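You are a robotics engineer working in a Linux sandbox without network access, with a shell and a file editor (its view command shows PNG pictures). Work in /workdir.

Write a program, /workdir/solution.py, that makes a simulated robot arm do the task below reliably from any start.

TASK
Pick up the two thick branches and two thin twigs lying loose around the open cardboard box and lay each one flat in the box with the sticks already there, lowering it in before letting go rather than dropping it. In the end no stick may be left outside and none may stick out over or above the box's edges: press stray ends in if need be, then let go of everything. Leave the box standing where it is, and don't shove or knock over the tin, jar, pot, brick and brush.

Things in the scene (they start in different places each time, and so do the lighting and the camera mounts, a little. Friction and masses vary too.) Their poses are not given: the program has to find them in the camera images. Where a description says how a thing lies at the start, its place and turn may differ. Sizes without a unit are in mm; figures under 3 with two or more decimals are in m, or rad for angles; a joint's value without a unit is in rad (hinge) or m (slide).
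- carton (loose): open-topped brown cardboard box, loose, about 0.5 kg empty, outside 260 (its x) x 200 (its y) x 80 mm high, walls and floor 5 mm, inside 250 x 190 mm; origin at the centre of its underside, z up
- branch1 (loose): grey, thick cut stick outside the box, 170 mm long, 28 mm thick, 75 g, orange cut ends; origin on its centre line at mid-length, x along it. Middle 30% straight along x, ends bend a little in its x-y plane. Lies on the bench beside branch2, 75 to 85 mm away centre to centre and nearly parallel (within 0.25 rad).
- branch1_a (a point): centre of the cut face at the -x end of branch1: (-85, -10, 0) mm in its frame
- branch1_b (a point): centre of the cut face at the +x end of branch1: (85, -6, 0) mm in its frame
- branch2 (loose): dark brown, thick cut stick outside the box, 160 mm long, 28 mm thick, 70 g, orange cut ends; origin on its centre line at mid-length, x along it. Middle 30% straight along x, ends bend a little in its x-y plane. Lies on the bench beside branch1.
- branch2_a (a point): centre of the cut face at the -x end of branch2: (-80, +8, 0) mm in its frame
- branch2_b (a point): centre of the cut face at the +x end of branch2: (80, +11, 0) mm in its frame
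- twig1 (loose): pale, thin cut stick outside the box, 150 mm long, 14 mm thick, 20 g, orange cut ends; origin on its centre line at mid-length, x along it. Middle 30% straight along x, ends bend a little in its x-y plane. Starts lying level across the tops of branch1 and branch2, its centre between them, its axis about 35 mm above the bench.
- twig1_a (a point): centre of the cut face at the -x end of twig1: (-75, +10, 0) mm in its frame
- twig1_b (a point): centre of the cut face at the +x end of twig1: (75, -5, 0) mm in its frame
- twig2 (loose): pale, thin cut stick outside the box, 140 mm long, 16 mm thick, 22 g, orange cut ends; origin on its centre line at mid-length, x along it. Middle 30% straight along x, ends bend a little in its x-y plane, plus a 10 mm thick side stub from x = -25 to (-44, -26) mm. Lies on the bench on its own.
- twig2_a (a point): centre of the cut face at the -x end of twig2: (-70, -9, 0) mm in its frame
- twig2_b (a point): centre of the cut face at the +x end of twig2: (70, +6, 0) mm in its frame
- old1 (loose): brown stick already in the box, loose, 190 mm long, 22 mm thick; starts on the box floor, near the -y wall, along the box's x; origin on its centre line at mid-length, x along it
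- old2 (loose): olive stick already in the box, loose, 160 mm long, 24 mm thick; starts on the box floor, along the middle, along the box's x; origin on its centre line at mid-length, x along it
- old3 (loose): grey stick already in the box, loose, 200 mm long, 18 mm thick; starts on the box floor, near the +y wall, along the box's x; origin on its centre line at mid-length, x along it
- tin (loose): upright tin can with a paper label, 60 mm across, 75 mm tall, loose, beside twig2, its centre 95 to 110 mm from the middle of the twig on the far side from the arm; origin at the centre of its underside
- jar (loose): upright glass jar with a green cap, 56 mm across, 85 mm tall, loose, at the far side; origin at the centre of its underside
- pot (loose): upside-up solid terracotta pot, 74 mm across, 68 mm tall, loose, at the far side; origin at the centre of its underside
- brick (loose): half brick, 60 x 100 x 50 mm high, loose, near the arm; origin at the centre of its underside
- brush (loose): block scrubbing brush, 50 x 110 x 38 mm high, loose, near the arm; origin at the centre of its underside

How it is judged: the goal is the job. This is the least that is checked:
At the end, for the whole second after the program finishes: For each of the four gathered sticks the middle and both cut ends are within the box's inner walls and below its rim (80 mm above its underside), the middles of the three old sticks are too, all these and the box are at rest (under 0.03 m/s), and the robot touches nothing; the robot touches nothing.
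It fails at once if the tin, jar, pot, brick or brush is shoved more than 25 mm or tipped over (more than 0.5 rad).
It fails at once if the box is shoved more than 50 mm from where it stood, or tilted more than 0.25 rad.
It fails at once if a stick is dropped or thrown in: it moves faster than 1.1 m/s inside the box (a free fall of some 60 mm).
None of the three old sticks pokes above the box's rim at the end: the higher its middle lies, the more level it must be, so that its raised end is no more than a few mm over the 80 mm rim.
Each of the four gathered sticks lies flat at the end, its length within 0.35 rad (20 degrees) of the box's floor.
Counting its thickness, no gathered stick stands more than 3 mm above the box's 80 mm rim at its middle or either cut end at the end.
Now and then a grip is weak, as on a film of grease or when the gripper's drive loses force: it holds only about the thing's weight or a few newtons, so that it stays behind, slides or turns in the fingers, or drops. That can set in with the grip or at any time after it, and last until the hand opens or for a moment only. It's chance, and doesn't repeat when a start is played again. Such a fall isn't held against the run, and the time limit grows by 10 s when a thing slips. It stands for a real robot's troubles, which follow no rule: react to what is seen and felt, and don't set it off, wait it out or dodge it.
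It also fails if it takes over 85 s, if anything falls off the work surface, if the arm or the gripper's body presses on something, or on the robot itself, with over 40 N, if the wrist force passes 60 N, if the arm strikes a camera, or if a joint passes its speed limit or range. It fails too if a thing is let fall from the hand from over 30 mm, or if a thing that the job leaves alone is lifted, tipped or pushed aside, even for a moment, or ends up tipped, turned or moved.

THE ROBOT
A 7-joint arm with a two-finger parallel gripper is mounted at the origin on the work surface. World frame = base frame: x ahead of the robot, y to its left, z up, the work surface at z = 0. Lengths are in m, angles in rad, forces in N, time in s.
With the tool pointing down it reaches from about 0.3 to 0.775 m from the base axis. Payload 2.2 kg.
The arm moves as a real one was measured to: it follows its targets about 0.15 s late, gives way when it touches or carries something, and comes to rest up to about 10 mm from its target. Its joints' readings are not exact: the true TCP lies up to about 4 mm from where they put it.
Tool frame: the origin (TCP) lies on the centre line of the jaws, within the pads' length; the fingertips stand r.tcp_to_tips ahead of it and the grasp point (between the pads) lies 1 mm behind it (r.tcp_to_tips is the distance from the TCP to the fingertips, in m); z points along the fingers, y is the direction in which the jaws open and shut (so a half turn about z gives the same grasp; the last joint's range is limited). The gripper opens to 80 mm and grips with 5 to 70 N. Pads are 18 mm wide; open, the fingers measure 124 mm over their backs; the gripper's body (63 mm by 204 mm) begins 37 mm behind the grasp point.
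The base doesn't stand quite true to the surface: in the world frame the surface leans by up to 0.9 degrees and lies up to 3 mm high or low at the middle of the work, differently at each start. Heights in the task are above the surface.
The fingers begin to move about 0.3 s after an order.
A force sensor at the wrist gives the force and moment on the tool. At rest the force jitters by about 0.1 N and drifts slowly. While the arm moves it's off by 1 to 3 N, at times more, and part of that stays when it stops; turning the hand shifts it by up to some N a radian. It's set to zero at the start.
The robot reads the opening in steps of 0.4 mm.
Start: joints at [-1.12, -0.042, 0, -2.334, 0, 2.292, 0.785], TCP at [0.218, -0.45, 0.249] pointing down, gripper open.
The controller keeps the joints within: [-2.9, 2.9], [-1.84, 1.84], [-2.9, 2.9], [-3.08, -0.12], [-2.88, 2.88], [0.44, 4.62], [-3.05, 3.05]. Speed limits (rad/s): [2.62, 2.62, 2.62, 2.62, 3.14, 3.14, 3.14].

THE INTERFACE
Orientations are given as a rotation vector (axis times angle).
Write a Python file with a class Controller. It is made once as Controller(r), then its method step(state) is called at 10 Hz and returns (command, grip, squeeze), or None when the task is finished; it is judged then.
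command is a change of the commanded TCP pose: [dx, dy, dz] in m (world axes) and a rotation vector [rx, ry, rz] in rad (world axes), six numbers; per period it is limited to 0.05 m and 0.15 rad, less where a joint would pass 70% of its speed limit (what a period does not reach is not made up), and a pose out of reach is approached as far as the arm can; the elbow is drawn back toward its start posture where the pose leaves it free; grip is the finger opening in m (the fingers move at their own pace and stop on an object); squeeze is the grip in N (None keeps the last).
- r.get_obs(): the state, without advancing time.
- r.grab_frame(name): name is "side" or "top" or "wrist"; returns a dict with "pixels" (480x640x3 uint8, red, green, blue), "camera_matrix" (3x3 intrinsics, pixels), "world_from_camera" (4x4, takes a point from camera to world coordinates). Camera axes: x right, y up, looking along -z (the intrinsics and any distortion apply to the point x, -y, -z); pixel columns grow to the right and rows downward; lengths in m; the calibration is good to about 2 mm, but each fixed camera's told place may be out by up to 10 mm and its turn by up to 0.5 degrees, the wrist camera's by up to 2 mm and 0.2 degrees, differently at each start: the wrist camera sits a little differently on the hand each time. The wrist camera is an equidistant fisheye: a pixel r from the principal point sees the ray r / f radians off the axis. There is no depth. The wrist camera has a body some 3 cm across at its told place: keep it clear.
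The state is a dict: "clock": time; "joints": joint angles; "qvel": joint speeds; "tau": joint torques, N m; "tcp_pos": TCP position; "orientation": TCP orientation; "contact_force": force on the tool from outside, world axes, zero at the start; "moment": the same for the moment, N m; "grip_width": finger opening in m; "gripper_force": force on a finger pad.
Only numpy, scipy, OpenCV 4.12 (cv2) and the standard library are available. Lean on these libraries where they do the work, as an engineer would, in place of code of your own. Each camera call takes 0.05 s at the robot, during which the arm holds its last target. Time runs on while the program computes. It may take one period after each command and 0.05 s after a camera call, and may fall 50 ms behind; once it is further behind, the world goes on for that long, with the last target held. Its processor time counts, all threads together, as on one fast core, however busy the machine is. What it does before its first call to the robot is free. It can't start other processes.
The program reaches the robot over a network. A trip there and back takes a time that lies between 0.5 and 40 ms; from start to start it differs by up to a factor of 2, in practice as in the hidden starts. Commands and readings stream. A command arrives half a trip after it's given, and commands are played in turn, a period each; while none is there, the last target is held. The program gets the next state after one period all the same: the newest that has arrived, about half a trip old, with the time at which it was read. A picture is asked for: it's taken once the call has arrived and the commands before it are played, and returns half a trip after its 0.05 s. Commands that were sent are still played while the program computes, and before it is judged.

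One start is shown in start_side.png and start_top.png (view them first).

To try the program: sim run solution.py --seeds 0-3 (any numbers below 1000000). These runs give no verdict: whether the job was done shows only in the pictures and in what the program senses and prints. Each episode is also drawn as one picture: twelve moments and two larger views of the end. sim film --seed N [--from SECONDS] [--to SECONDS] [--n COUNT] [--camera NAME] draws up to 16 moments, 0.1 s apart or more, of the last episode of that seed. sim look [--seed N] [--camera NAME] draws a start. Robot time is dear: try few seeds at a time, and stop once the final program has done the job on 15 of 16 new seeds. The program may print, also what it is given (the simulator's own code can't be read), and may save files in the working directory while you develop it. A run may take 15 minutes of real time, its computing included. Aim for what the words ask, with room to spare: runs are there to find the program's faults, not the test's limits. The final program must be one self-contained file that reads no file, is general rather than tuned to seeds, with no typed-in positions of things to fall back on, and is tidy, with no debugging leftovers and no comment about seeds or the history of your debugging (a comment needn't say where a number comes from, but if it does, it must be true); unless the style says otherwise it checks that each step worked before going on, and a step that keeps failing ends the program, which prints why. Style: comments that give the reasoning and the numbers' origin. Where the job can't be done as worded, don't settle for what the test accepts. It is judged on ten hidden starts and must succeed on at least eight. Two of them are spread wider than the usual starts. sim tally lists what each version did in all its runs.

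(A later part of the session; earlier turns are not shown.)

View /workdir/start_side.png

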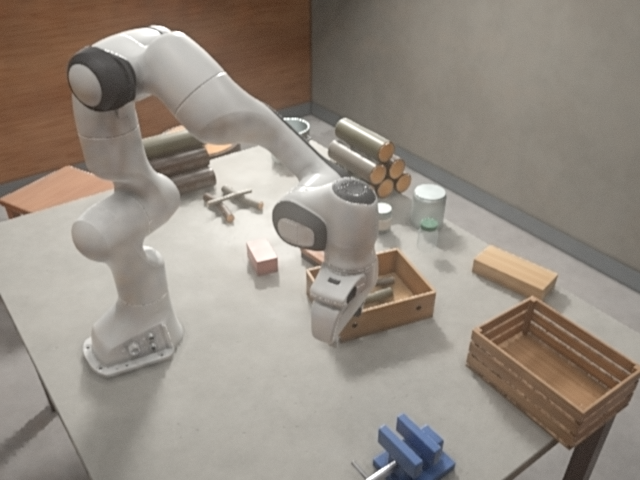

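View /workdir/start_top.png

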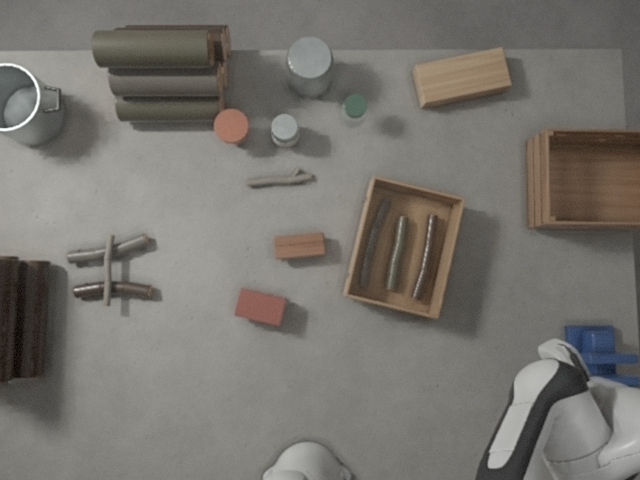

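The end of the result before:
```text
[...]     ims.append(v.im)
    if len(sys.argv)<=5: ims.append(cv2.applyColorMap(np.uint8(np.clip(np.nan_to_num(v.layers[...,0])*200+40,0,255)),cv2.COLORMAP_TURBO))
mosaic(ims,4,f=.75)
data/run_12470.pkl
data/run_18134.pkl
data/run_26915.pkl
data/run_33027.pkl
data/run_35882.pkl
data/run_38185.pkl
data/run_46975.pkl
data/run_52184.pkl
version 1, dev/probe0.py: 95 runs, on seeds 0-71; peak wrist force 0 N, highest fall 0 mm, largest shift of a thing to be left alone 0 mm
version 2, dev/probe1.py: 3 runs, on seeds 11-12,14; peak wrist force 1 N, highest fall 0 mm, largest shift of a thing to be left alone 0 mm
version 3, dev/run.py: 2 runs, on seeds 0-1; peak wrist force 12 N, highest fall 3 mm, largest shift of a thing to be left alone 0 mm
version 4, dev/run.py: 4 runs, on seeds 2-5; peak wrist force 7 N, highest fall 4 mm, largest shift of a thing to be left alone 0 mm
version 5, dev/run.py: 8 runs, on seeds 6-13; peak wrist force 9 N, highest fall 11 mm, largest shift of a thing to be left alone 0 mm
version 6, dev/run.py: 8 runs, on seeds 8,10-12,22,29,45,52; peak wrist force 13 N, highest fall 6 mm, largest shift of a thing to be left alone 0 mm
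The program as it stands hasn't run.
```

```bash
cd /workdir && ls data/old | grep pkl | wc -l; cat > dev/d1.py <<'E'
from lib import *
ims=[]
for k in sys.argv[1:]:
    R=load(k)
    name,a,o,t=[c for c in R['calls'] if c[0]=='find_sticks'][0]
    a=de(R,a); views,centre,kinds=a[:3]; view=views[0]; level=centre[2]+.025
    grid = make_grid(centre[:2], (0.24, 0.24))
    image = np.nan_to_num(view.plan(view.layers, grid, level)[..., 0])
    allowed = np.linalg.norm(grid - centre[:2], axis=-1) < 0.18
    print(k,centre)
    for thick in (False,True):
        for sc,xy,yaw in find_bars(image,grid,thick,allowed,5):
            print(thick,round(sc,2),xy,round(yaw,2))
            dots(view,np.r_[xy,level]+np.linspace(-.06,.06,30)[:,None]*rot_z(yaw)[:,0],(0,0,255) if thick else (0,255,0))
            for kind in KINDS:
              if kind.thick==thick:
                for turn in (0,np.pi):
                    z=centre[2] + (PILE_TWIG_HEIGHT if kind is TWIG1 else kind.radius)
                    ray = np.r_[xy, level] - view.eye
                    pos = view.eye + ray * (z - view.eye[2]) / ray[2]
                    Rm = Rotation.from_euler("ZX", [yaw + turn, 0]).as_matrix()
                    stick = Stick(kind, pos - Rm[:, 1] * np.mean(kind.bend) / 3, Rm)
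                    r=search_stick(views, stick, LYING * [1, 0.3, 1, 1, 1, 0.6], pos, rot_z(yaw))
                    f=fit_stick(views,r,LYING,r.pos,rot_z(heading(r.direction())))
                    if f.score>.4: print('     ',short(r),' -> ',short(f))
    ims+= [view.im, cv2.applyColorMap(np.uint8(np.clip(np.nan_to_num(view.layers[...,0])*200+40,0,255)),cv2.COLORMAP_TURBO)]
mosaic(ims,2)
E
cd dev; python3 d1.py 38185 46975
```

View /workdir/pics/c.png

```text
12
38185 [ 0.424 -0.292  0.   ]
False 0.68 [ 0.476 -0.22 ] 0.42
      twig1 [ 0.467 -0.228  0.029] sl0.00 hd0.41 up1.00 sc0.52  ->  twig1 [ 0.456 -0.223  0.01 ] sl0.01 hd0.42 up1.00 sc0.70
      twig1 [ 0.467 -0.228  0.031] sl0.00 hd-2.73 up1.00 sc0.49  ->  twig1 [ 0.45  -0.234  0.028] sl0.01 hd-2.68 up1.00 sc0.69
      twig2 [ 0.461 -0.22   0.005] sl0.00 hd0.52 up1.00 sc0.58  ->  twig2 [ 0.461 -0.217  0.004] sl0.00 hd0.50 up1.00 sc0.65
      twig2 [ 0.462 -0.22   0.008] sl0.01 hd-2.66 up1.00 sc0.54  ->  twig2 [ 0.464 -0.214 -0.002] sl0.01 hd-2.65 up1.00 sc0.63
False 0.49 [ 0.428 -0.296] 1.88
      twig1 [ 0.416 -0.274  0.04 ] sl0.01 hd1.83 up1.00 sc0.48  ->  twig1 [ 0.413 -0.267  0.029] sl0.00 hd1.89 up1.00 sc0.59
      twig1 [ 0.415 -0.275  0.04 ] sl0.00 hd-1.26 up1.00 sc0.53  ->  twig1 [ 0.412 -0.268  0.028] sl0.01 hd-1.24 up1.00 sc0.58
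      twig2 [ 0.417 -0.279  0.009] sl0.01 hd-1.11 up1.00 sc0.51  ->  twig2 [ 0.416 -0.277  0.006] sl0.01 hd-1.11 up1.00 sc0.49
False 0.44 [ 0.404 -0.256] 0.42
      twig1 [ 0.424 -0.255  0.038] sl0.00 hd0.41 up1.00 sc0.53  ->  twig1 [ 0.422 -0.253  0.034] sl0.01 hd0.47 up1.00 sc0.56
      twig1 [ 0.422 -0.251  0.033] sl0.00 hd-2.72 up1.00 sc0.52  ->  twig1 [ 0.423 -0.248  0.028] sl0.00 hd-2.67 up1.00 sc0.59
      twig2 [ 0.432 -0.233  0.006] sl0.00 hd0.50 up1.00 sc0.56  ->  twig2 [ 0.431 -0.233  0.005] sl0.01 hd0.51 up1.00 sc0.68
      twig2 [ 0.428 -0.237  0.008] sl0.01 hd-2.66 up1.00 sc0.59  ->  twig2 [ 0.43  -0.234  0.003] sl0.01 hd-2.63 up1.00 sc0.74
False 0.38 [ 0.388 -0.216] 2.3
      twig1 [ 0.393 -0.231  0.035] sl0.01 hd2.02 up1.00 sc0.52  ->  twig1 [ 0.39  -0.224  0.029] sl0.02 hd2.04 up1.00 sc0.50
      twig1 [ 0.389 -0.228  0.033] sl0.01 hd-1.09 up1.00 sc0.51  ->  twig1 [ 0.379 -0.207  0.013] sl0.00 hd-1.11 up1.00 sc0.62
      twig2 [ 0.387 -0.221  0.008] sl0.01 hd2.24 up1.00 sc0.51  ->  twig2 [ 0.388 -0.223  0.015] sl0.03 hd2.22 up1.00 sc0.53
      twig2 [ 0.387 -0.221  0.006] sl0.01 hd-0.91 up1.00 sc0.45  ->  twig2 [ 0.385 -0.217  0.009] sl0.02 hd-0.96 up1.00 sc0.50
False 0.32 [ 0.464 -0.204] 2.09
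      twig1 [ 0.475 -0.225  0.034] sl0.00 hd2.04 up1.00 sc0.48  ->  twig1 [ 0.475 -0.222  0.029] sl0.00 hd2.01 up1.00 sc0.56
      twig1 [ 0.471 -0.22   0.032] sl0.00 hd-1.11 up1.00 sc0.50  ->  twig1 [ 0.474 -0.223  0.031] sl0.00 hd-1.10 up1.00 sc0.52
      twig2 [ 0.469 -0.203  0.009] sl0.01 hd2.08 up1.00 sc0.47  ->  twig2 [ 0.467 -0.193 -0.002] sl0.02 hd2.07 up1.00 sc0.61
      twig2 [ 0.481 -0.22   0.002] sl0.01 hd-0.98 up1.00 sc0.41  ->  twig2 [ 0.479 -0.216 -0.   ] sl0.01 hd-0.97 up1.00 sc0.54
True 0.82 [ 0.424 -0.288] 1.88
      branch1 [ 0.416 -0.271  0.014] sl0.00 hd2.04 up1.00 sc0.53  ->  branch1 [ 0.419 -0.272  0.016] sl0.00 hd2.08 up1.00 sc0.42
      branch1 [ 0.417 -0.265  0.011] sl0.01 hd-1.19 up1.00 sc0.83  ->  branch1 [ 0.415 -0.261  0.003] sl0.01 hd-1.18 up1.00 sc0.80
      branch2 [ 0.417 -0.264  0.013] sl0.01 hd1.94 up1.00 sc0.85  ->  branch2 [ 0.416 -0.26   0.008] sl0.00 hd1.97 up1.00 sc0.84
      branch2 [ 0.415 -0.269  0.016] sl0.01 hd-1.11 up1.00 sc0.54  ->  branch2 [ 0.419 -0.273  0.023] sl0.01 hd-1.05 up1.00 sc0.41
True 0.56 [ 0.388 -0.212] 2.09
      branch1 [ 0.395 -0.222  0.015] sl0.00 hd-1.03 up1.00 sc0.62  ->  branch1 [ 0.392 -0.216  0.008] sl0.00 hd-1.02 up1.00 sc0.51
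      branch2 [ 0.401 -0.232  0.011] sl0.01 hd2.09 up1.00 sc0.64  ->  branch2 [ 0.397 -0.224  0.006] sl0.01 hd2.10 up1.00 sc0.59
True 0.52 [ 0.476 -0.22 ] 0.42
      branch1 [ 0.442 -0.221  0.014] sl0.00 hd0.49 up1.00 sc0.44  ->  branch1 [ 0.442 -0.22   0.011] sl0.00 hd0.53 up1.00 sc0.48
      branch1 [ 0.451 -0.235  0.007] sl0.01 hd-2.73 up1.00 sc0.35  ->  branch1 [ 0.448 -0.234  0.004] sl0.00 hd-2.77 up1.00 sc0.46
      branch2 [ 0.446 -0.223  0.015] sl0.02 hd-2.60 up1.00 sc0.42  ->  branch2 [ 0.445 -0.223  0.016] sl0.02 hd-2.57 up1.00 sc0.52
True 0.44 [ 0.5   -0.252] 2.3
      branch1 [ 0.502 -0.247  0.019] sl0.01 hd2.20 up1.00 sc0.47  ->  branch1 [ 0.496 -0.235  0.01 ] sl0.01 hd2.17 up1.00 sc0.61
      branch1 [ 0.503 -0.244  0.014] sl0.00 hd-0.88 up1.00 sc0.43  ->  branch1 [ 0.499 -0.237  0.009] sl0.01 hd-0.89 up1.00 sc0.53
      branch2 [ 0.505 -0.245  0.011] sl0.00 hd2.25 up1.00 sc0.43  ->  branch2 [ 0.498 -0.242  0.015] sl0.00 hd2.30 up1.00 sc0.50
      branch2 [ 0.504 -0.25   0.016] sl0.00 hd-0.90 up1.00 sc0.48  ->  branch2 [ 0.515 -0.262  0.012] sl0.00 hd-0.86 up1.00 sc0.54
True 0.4 [ 0.404 -0.256] 0.42
46975 [ 0.516 -0.26   0.   ]
False 0.65 [ 0.548 -0.192] 1.05
      twig1 [ 0.543 -0.201  0.031] sl0.01 hd1.04 up1.00 sc0.57  ->  twig1 [ 0.542 -0.202  0.022] sl0.00 hd1.05 up1.00 sc0.51
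      twig1 [ 0.538 -0.217  0.038] sl0.00 hd-2.10 up1.00 sc0.56  ->  twig1 [ 0.532 -0.226  0.038] sl0.00 hd-2.06 up1.00 sc0.97
      twig2 [ 0.54  -0.201  0.006] sl0.00 hd1.13 up1.00 sc0.60  ->  twig2 [ 0.538 -0.195 -0.002] sl0.01 hd1.11 up1.00 sc0.64
      twig2 [ 0.551 -0.174  0.008] sl0.01 hd-1.99 up1.00 sc0.57  ->  twig2 [ 0.553 -0.171  0.009] sl0.01 hd-2.02 up1.00 sc0.63
False 0.52 [ 0.532 -0.264] 2.72
      twig1 [ 0.521 -0.263  0.038] sl0.01 hd2.82 up1.00 sc0.69  ->  twig1 [ 0.522 -0.264  0.037] sl0.02 hd2.80 up1.00 sc0.59
      twig1 [ 0.521 -0.266  0.038] sl0.02 hd-0.31 up1.00 sc0.61  ->  twig1 [ 0.521 -0.266  0.038] sl0.02 hd-0.33 up1.00 sc0.50
      twig2 [ 0.506 -0.256  0.012] sl0.01 hd2.88 up1.00 sc0.62  ->  twig2 [ 0.507 -0.256  0.015] sl0.02 hd2.89 up1.00 sc0.56
      twig2 [ 0.506 -0.254  0.009] sl0.01 hd-0.26 up1.00 sc0.57  ->  twig2 [ 0.512 -0.258  0.02 ] sl0.00 hd-0.28 up1.00 sc0.53
False 0.46 [ 0.508 -0.268] 1.05
      twig1 [ 0.521 -0.252  0.034] sl0.01 hd1.05 up1.00 sc0.49  ->  twig1 [ 0.52  -0.251  0.032] sl0.01 hd1.08 up1.00 sc0.56
      twig1 [ 0.52  -0.25   0.036] sl0.00 hd-2.08 up1.00 sc0.50  ->  twig1 [ 0.519 -0.249  0.032] sl0.00 hd-2.07 up1.00 sc0.58
      twig2 [ 0.519 -0.231  0.005] sl0.00 hd1.10 up1.00 sc0.58  ->  twig2 [ 0.52  -0.229 -0.001] sl0.00 hd1.14 up1.00 sc0.64
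      twig2 [ 0.522 -0.23   0.006] sl0.01 hd-1.99 up1.00 sc0.60  ->  twig2 [ 0.523 -0.23   0.005] sl0.01 hd-2.01 up1.00 sc0.68
False 0.37 [ 0.444 -0.236] 2.93
      twig1 [ 0.449 -0.243  0.034] sl0.00 hd2.85 up1.00 sc0.41  ->  twig1 [ 0.448 -0.245  0.04 ] sl0.00 hd2.94 up1.00 sc0.44
      twig2 [ 0.469 -0.244  0.01 ] sl0.00 hd3.00 up1.00 sc0.46  ->  twig2 [ 0.468 -0.244  0.013] sl0.00 hd2.97 up1.00 sc0.46
False 0.34 [ 0.384 -0.14 ] 2.72
      twig2 [ 0.352 -0.125  0.006] sl0.00 hd2.76 up1.00 sc0.51  ->  twig2 [ 0.357 -0.133  0.015] sl0.00 hd2.77 up1.00 sc0.44
True 0.84 [ 0.532 -0.264] 2.72
      branch1 [ 0.521 -0.257  0.01 ] sl0.00 hd-0.42 up1.00 sc0.87  ->  branch1 [ 0.519 -0.254  0.004] sl0.00 hd-0.40 up1.00 sc0.85
      branch2 [ 0.521 -0.256  0.015] sl0.00 hd2.73 up1.00 sc0.89  ->  branch2 [ 0.522 -0.256  0.015] sl0.01 hd2.74 up1.00 sc0.84
True 0.59 [ 0.572 -0.2  ] 2.72
      branch1 [ 0.553 -0.19   0.018] sl0.00 hd2.66 up1.00 sc0.69  ->  branch1 [ 0.553 -0.186  0.011] sl0.01 hd2.67 up1.00 sc0.83
      branch1 [ 0.559 -0.183  0.007] sl0.01 hd-0.36 up1.00 sc0.50  ->  branch1 [ 0.562 -0.179 -0.01 ] sl0.02 hd-0.35 up1.00 sc0.52
      branch2 [ 0.559 -0.187  0.014] sl0.00 hd2.75 up1.00 sc0.47  ->  branch2 [ 0.562 -0.184  0.002] sl0.00 hd2.79 up1.00 sc0.48
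      branch2 [ 0.556 -0.192  0.02 ] sl0.01 hd-0.47 up1.00 sc0.67  ->  branch2 [ 0.554 -0.192  0.022] sl0.03 hd-0.46 up1.00 sc0.75
True 0.55 [ 0.456 -0.236] 2.93
      branch1 [ 0.462 -0.238  0.017] sl0.00 hd-0.20 up1.00 sc0.51  ->  branch1 [ 0.452 -0.234  0.011] sl0.00 hd-0.19 up1.00 sc0.41
      branch2 [ 0.483 -0.242  0.01 ] sl0.01 hd2.87 up1.00 sc0.55  ->  branch2 [ 0.484 -0.241  0.006] sl0.01 hd2.86 up1.00 sc0.51
True 0.54 [ 0.544 -0.196] 1.05
      branch1 [ 0.534 -0.196  0.014] sl0.00 hd1.14 up1.00 sc0.44  ->  branch1 [ 0.523 -0.213  0.008] sl0.01 hd1.18 up1.00 sc0.56
      branch1 [ 0.539 -0.186  0.016] sl0.00 hd-2.12 up1.00 sc0.45  ->  branch1 [ 0.539 -0.188  0.02 ] sl0.00 hd-2.13 up1.00 sc0.45
      branch2 [ 0.539 -0.189  0.011] sl0.01 hd1.06 up1.00 sc0.42  ->  branch2 [ 0.537 -0.192  0.02 ] sl0.01 hd1.04 up1.00 sc0.47
      branch2 [ 0.529 -0.202  0.014] sl0.00 hd-1.97 up1.00 sc0.45  ->  branch2 [ 0.525 -0.208  0.008] sl0.00 hd-1.97 up1.00 sc0.50
True 0.5 [ 0.388 -0.14 ] 2.72
```

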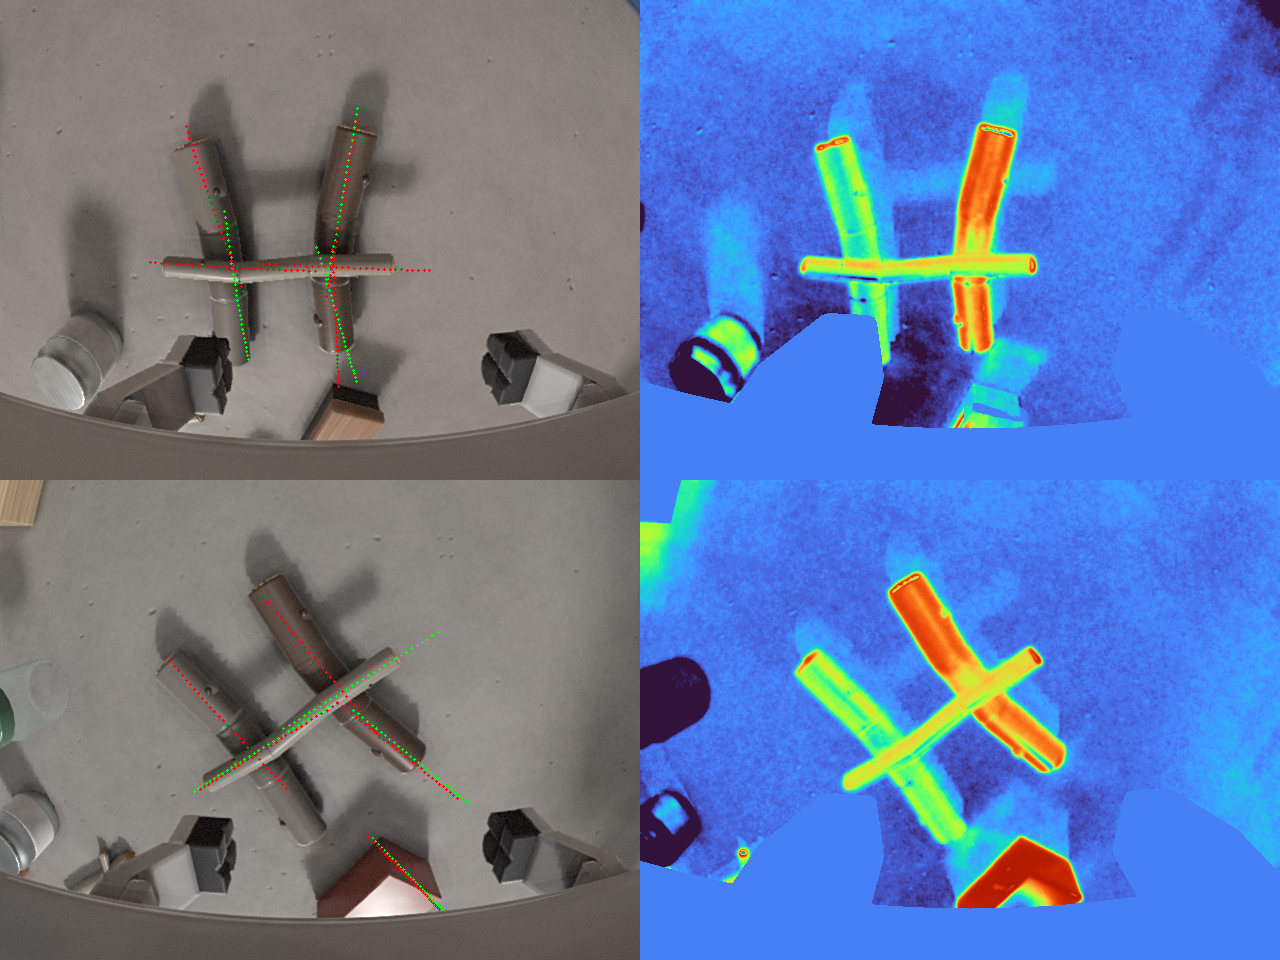

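```bash
cd /workdir && cat > /tmp/e.py <<'E'
from ed import Ed
e=Ed()
e.rep('''def find_sticks(views,''','''def centred(view, stick):
    """The stick slid along itself to where bark covers it best and stops at its ends."""
    axis = stick.R[:, 0]
    shifts = np.outer(np.arange(-0.06, 0.061, 0.004), axis)
    beyond = stick.ends()[:, None] + np.multiply.outer(np.outer([-1, 1], [0.006, 0.014, 0.022]), axis)
    on, off = (np.tanh(view.read(view.layers, points + shifts[:, None])[..., 0] / 0.3)
               for points in (stick.spine()[:21], beyond.reshape(-1, 3)))
    score = np.nan_to_num(on, nan=0.6).mean(1) - 0.3 * np.nan_to_num(np.maximum(off, 0), nan=0.4).mean(1)
    return replace(stick, pos=stick.pos + shifts[score.argmax()])


def find_sticks(views,''')
e.between('''            if expected:        # a stripe's''','''        rough = [stick for stick in rough if plausible''','''            stick = Stick(kind, pos - R[:, 1] * np.mean(kind.bend) / 3, R)
            if expected:        # a stripe's middle is vague, and a laid stick rolls but won't slide
                stick.pos += R[:, 0] * ((expected.pos - pos) @ R[:, 0])
            else:
                stick = centred(view, stick)
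            if is_new(stick) and (not expected or stick.direction() @ expected.direction() > 0.75):
                rough.append(search_stick(views, stick, prior * [1, 0.3, 1, 1, 1, 0.6], stick.pos, rot_z(yaw)))
''')
e.save()
E
PYTHONPATH=dev python3 /tmp/e.py; cd dev; cat > d2.py <<'E'
from lib import *
import os
for f in sorted(glob.glob('/workdir/data/run_*.pkl')+glob.glob('/workdir/data/old/run_*.pkl')):
    R=pickle.load(open(f,'rb'))
    for name,a,o,t in R['calls']:
        if name!='find_sticks' or (len(a)>5 and a[5]): continue
        try: a=de(R,a)
        except Exception as ex: print(f,'skip'); continue
        o=de(R,o); t0=time.process_time(); n=find_sticks(*a[:5],None,lambda s:np.linalg.norm(s.pos[:2]-a[1][:2])<.13); dt=time.process_time()-t0
        print(f[14:],'%.1f'%t,a[4],'%.2fs'%dt,' ; '.join('%s %s %.2f'%(x.kind.name,x.pos,x.score) for x in n),' WAS ',' '.join('%s %.2f'%(x.kind.name,x.score) for x in o))
E
python3 d2.py
```

```text
old/run_05119.pkl 2.3 False 0.53s twig1 [ 0.473 -0.314  0.036] 0.85 ; branch2 [ 0.524 -0.314  0.015] 0.84  WAS  twig1 0.85 branch1 0.85 branch2 0.84
old/run_05119.pkl 17.5 False 0.15s twig2 [ 0.582 -0.009  0.016] 0.86  WAS  twig2 0.87
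old/run_08121.pkl 3.9 False 0.48s twig1 [0.465 0.299 0.038] 0.98 ; branch1 [0.504 0.28  0.011] 0.88 ; branch2 [0.421 0.3   0.009] 0.81  WAS  twig1 0.98 branch1 0.88 branch2 0.82
old/run_08121.pkl 19.8 False 0.15s twig2 [0.469 0.009 0.014] 0.94  WAS  twig2 0.94
old/run_09472.pkl 2.8 False 0.50s twig1 [ 0.599 -0.226  0.042] 0.88 ; branch1 [ 0.56  -0.217  0.015] 0.83 ; branch2 [ 0.641 -0.228  0.018] 0.84  WAS  twig1 0.87 branch1 0.83 branch2 0.83
old/run_09472.pkl 17.6 False 0.14s twig2 [0.622 0.01  0.018] 0.96  WAS  twig2 0.96
old/run_12470.pkl 4.3 False 0.50s twig1 [0.429 0.357 0.037] 0.97 ; branch1 [0.399 0.328 0.013] 0.89 ; branch2 [0.463 0.376 0.007] 0.90  WAS  twig1 0.97 branch1 0.89 branch2 0.90
old/run_12470.pkl 19.9 False 0.15s twig2 [0.493 0.097 0.015] 0.96  WAS  twig2 0.96
old/run_29190.pkl 4.0 False 0.49s twig1 [0.489 0.288 0.039] 0.97 ; branch1 [0.517 0.32  0.014] 0.86 ; branch2 [0.468 0.263 0.013] 0.84  WAS  twig1 0.97 branch1 0.86 branch2 0.83
old/run_29190.pkl 19.5 False 0.16s twig2 [ 0.529 -0.054  0.013] 0.97  WAS  twig2 0.97
old/run_33027.pkl 4.3 False 0.51s twig1 [0.451 0.344 0.034] 0.98 ; branch1 [0.413 0.345 0.009] 0.89 ; branch2 [0.494 0.35  0.011] 0.90  WAS  twig1 0.98 branch1 0.87 branch2 0.89
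old/run_33027.pkl 19.0 False 0.14s twig2 [ 0.669 -0.103  0.015] 0.97  WAS  twig2 0.97
old/run_33027.pkl 33.1 True 0.70s twig2 [ 0.553 -0.359  0.022] 0.76  WAS  twig2 0.82
old/run_38185.pkl 1.9 False 0.51s twig1 [ 0.447 -0.24   0.039] 0.93 ; branch2 [ 0.416 -0.261  0.008] 0.84  WAS  twig1 0.75 branch2 0.84
old/run_38185.pkl 17.9 False 0.31s twig2 [ 0.502 -0.004  0.014] 0.92  WAS  twig2 0.93
old/run_38185.pkl 34.4 False 0.12s branch1 [ 0.481 -0.219  0.014] 0.91  WAS  branch1 0.91
old/run_39026.pkl 4.5 False 0.51s twig2 [0.477 0.371 0.006] 0.68 ; branch1 [0.439 0.348 0.018] 0.85 ; branch2 [0.508 0.382 0.013] 0.73  WAS  twig1 0.88 branch1 0.85 branch2 0.72
old/run_39026.pkl 20.3 False 0.16s twig2 [0.601 0.089 0.015] 0.94  WAS  twig2 0.95
old/run_52184.pkl 3.9 False 0.49s twig1 [0.446 0.307 0.043] 0.98 ; branch1 [0.483 0.308 0.017] 0.86 ; branch2 [0.404 0.317 0.017] 0.89  WAS  twig1 0.98 branch1 0.88 branch2 0.88
old/run_52184.pkl 19.1 False 0.14s twig2 [ 0.587 -0.006  0.015] 0.96  WAS  twig2 0.96
old/run_52184.pkl 44.4 True 0.64s branch2 [0.403 0.311 0.02 ] 0.95  WAS  branch2 0.95
old/run_52786.pkl 3.2 False 0.55s twig2 [0.622 0.059 0.014] 0.97  WAS  twig2 0.96
old/run_52786.pkl 19.7 False 0.38s twig1 [0.5   0.272 0.041] 0.97 ; branch1 [0.499 0.308 0.018] 0.89 ; branch2 [0.518 0.229 0.017] 0.88  WAS  twig1 0.97 branch1 0.89 branch2 0.87
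old/run_59234.pkl 3.1 False 0.52s twig1 [ 0.528 -0.208  0.036] 0.96 ; branch1 [ 0.531 -0.244  0.011] 0.79 ; branch2 [ 0.507 -0.162  0.011] 0.84  WAS  twig1 0.96 branch1 0.80 branch2 0.85
old/run_59234.pkl 18.4 False 0.15s twig2 [ 0.579 -0.027  0.011] 0.94  WAS  twig2 0.94
old/run_61412.pkl 1.7 False 0.49s twig1 [ 0.432 -0.343  0.042] 0.95 ; branch1 [ 0.475 -0.33   0.008] 0.71 ; branch2 [ 0.393 -0.343  0.017] 0.85  WAS  twig1 0.93 branch2 0.84
old/run_61412.pkl 16.1 False 0.30s twig2 [ 0.5   -0.005  0.014] 0.96  WAS  twig2 0.95
old/run_61412.pkl 31.2 False 0.13s branch1 [ 0.474 -0.335  0.015] 0.90  WAS  branch1 0.88
run_12470.pkl 4.4 False 0.49s twig1 [0.43  0.357 0.037] 0.97 ; branch1 [0.399 0.328 0.012] 0.89 ; branch2 [0.463 0.376 0.006] 0.90  WAS  twig1 0.97 branch1 0.89 branch2 0.90
run_12470.pkl 20.4 False 0.15s twig2 [0.492 0.097 0.015] 0.95  WAS  twig2 0.95
run_18134.pkl 4.5 False 0.49s twig1 [0.478 0.364 0.041] 0.86 ; branch1 [0.439 0.357 0.015] 0.89 ; branch2 [0.517 0.379 0.009] 0.87  WAS  twig1 0.87 branch1 0.89 branch2 0.87
run_18134.pkl 19.6 False 0.15s twig2 [0.624 0.128 0.016] 0.95  WAS  twig2 0.95
run_18134.pkl 31.6 True 0.65s twig2 [0.625 0.15  0.017] 0.83  WAS  twig2 0.91
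run_26915.pkl 4.2 False 0.49s twig2 [0.453 0.366 0.007] 0.69 ; branch1 [0.495 0.399 0.008] 0.85 ; branch2 [0.459 0.328 0.003] 0.91  WAS  twig1 0.87 branch1 0.85 branch2 0.91
run_26915.pkl 19.9 False 0.16s twig2 [ 0.506 -0.098  0.018] 0.95  WAS  twig2 0.94
run_26915.pkl 28.3 True 0.71s twig2 [ 0.505 -0.071  0.017] 0.91  WAS  twig2 0.90
run_33027.pkl 4.4 False 0.49s twig1 [0.451 0.344 0.034] 0.98 ; branch1 [0.413 0.345 0.008] 0.89 ; branch2 [0.494 0.35  0.011] 0.90  WAS  twig1 0.98 branch1 0.88 branch2 0.90
run_33027.pkl 19.6 False 0.14s twig2 [ 0.669 -0.103  0.015] 0.96  WAS  twig2 0.96
run_35882.pkl 2.5 False 0.49s twig1 [ 0.568 -0.207  0.037] 0.98 ; branch1 [ 0.538 -0.239  0.01 ] 0.77 ; branch2 [ 0.602 -0.191  0.007] 0.88  WAS  twig1 0.73 branch1 0.78 branch2 0.88
run_35882.pkl 18.5 False 0.15s twig2 [ 0.649 -0.055  0.012] 0.95  WAS  twig2 0.94
run_38185.pkl 1.9 False 0.51s twig1 [ 0.447 -0.24   0.039] 0.94 ; branch2 [ 0.416 -0.261  0.008] 0.84  WAS  twig2 0.74 branch2 0.84
run_46975.pkl 2.1 False 0.50s twig1 [ 0.532 -0.226  0.037] 0.96 ; branch1 [ 0.553 -0.186  0.011] 0.83 ; branch2 [ 0.522 -0.256  0.014] 0.86  WAS  twig2 0.68 branch1 0.83 branch2 0.84
run_52184.pkl 3.9 False 0.53s twig1 [0.446 0.307 0.043] 0.98 ; branch1 [0.483 0.308 0.016] 0.86 ; branch2 [0.404 0.321 0.014] 0.76  WAS  twig1 0.97 branch1 0.87 branch2 0.76
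run_52184.pkl 19.2 False 0.15s twig2 [ 0.587 -0.006  0.015] 0.96  WAS  twig2 0.96
run_52184.pkl 55.7 True 0.69s branch2 [0.404 0.316 0.019] 0.95  WAS  branch2 0.95
```

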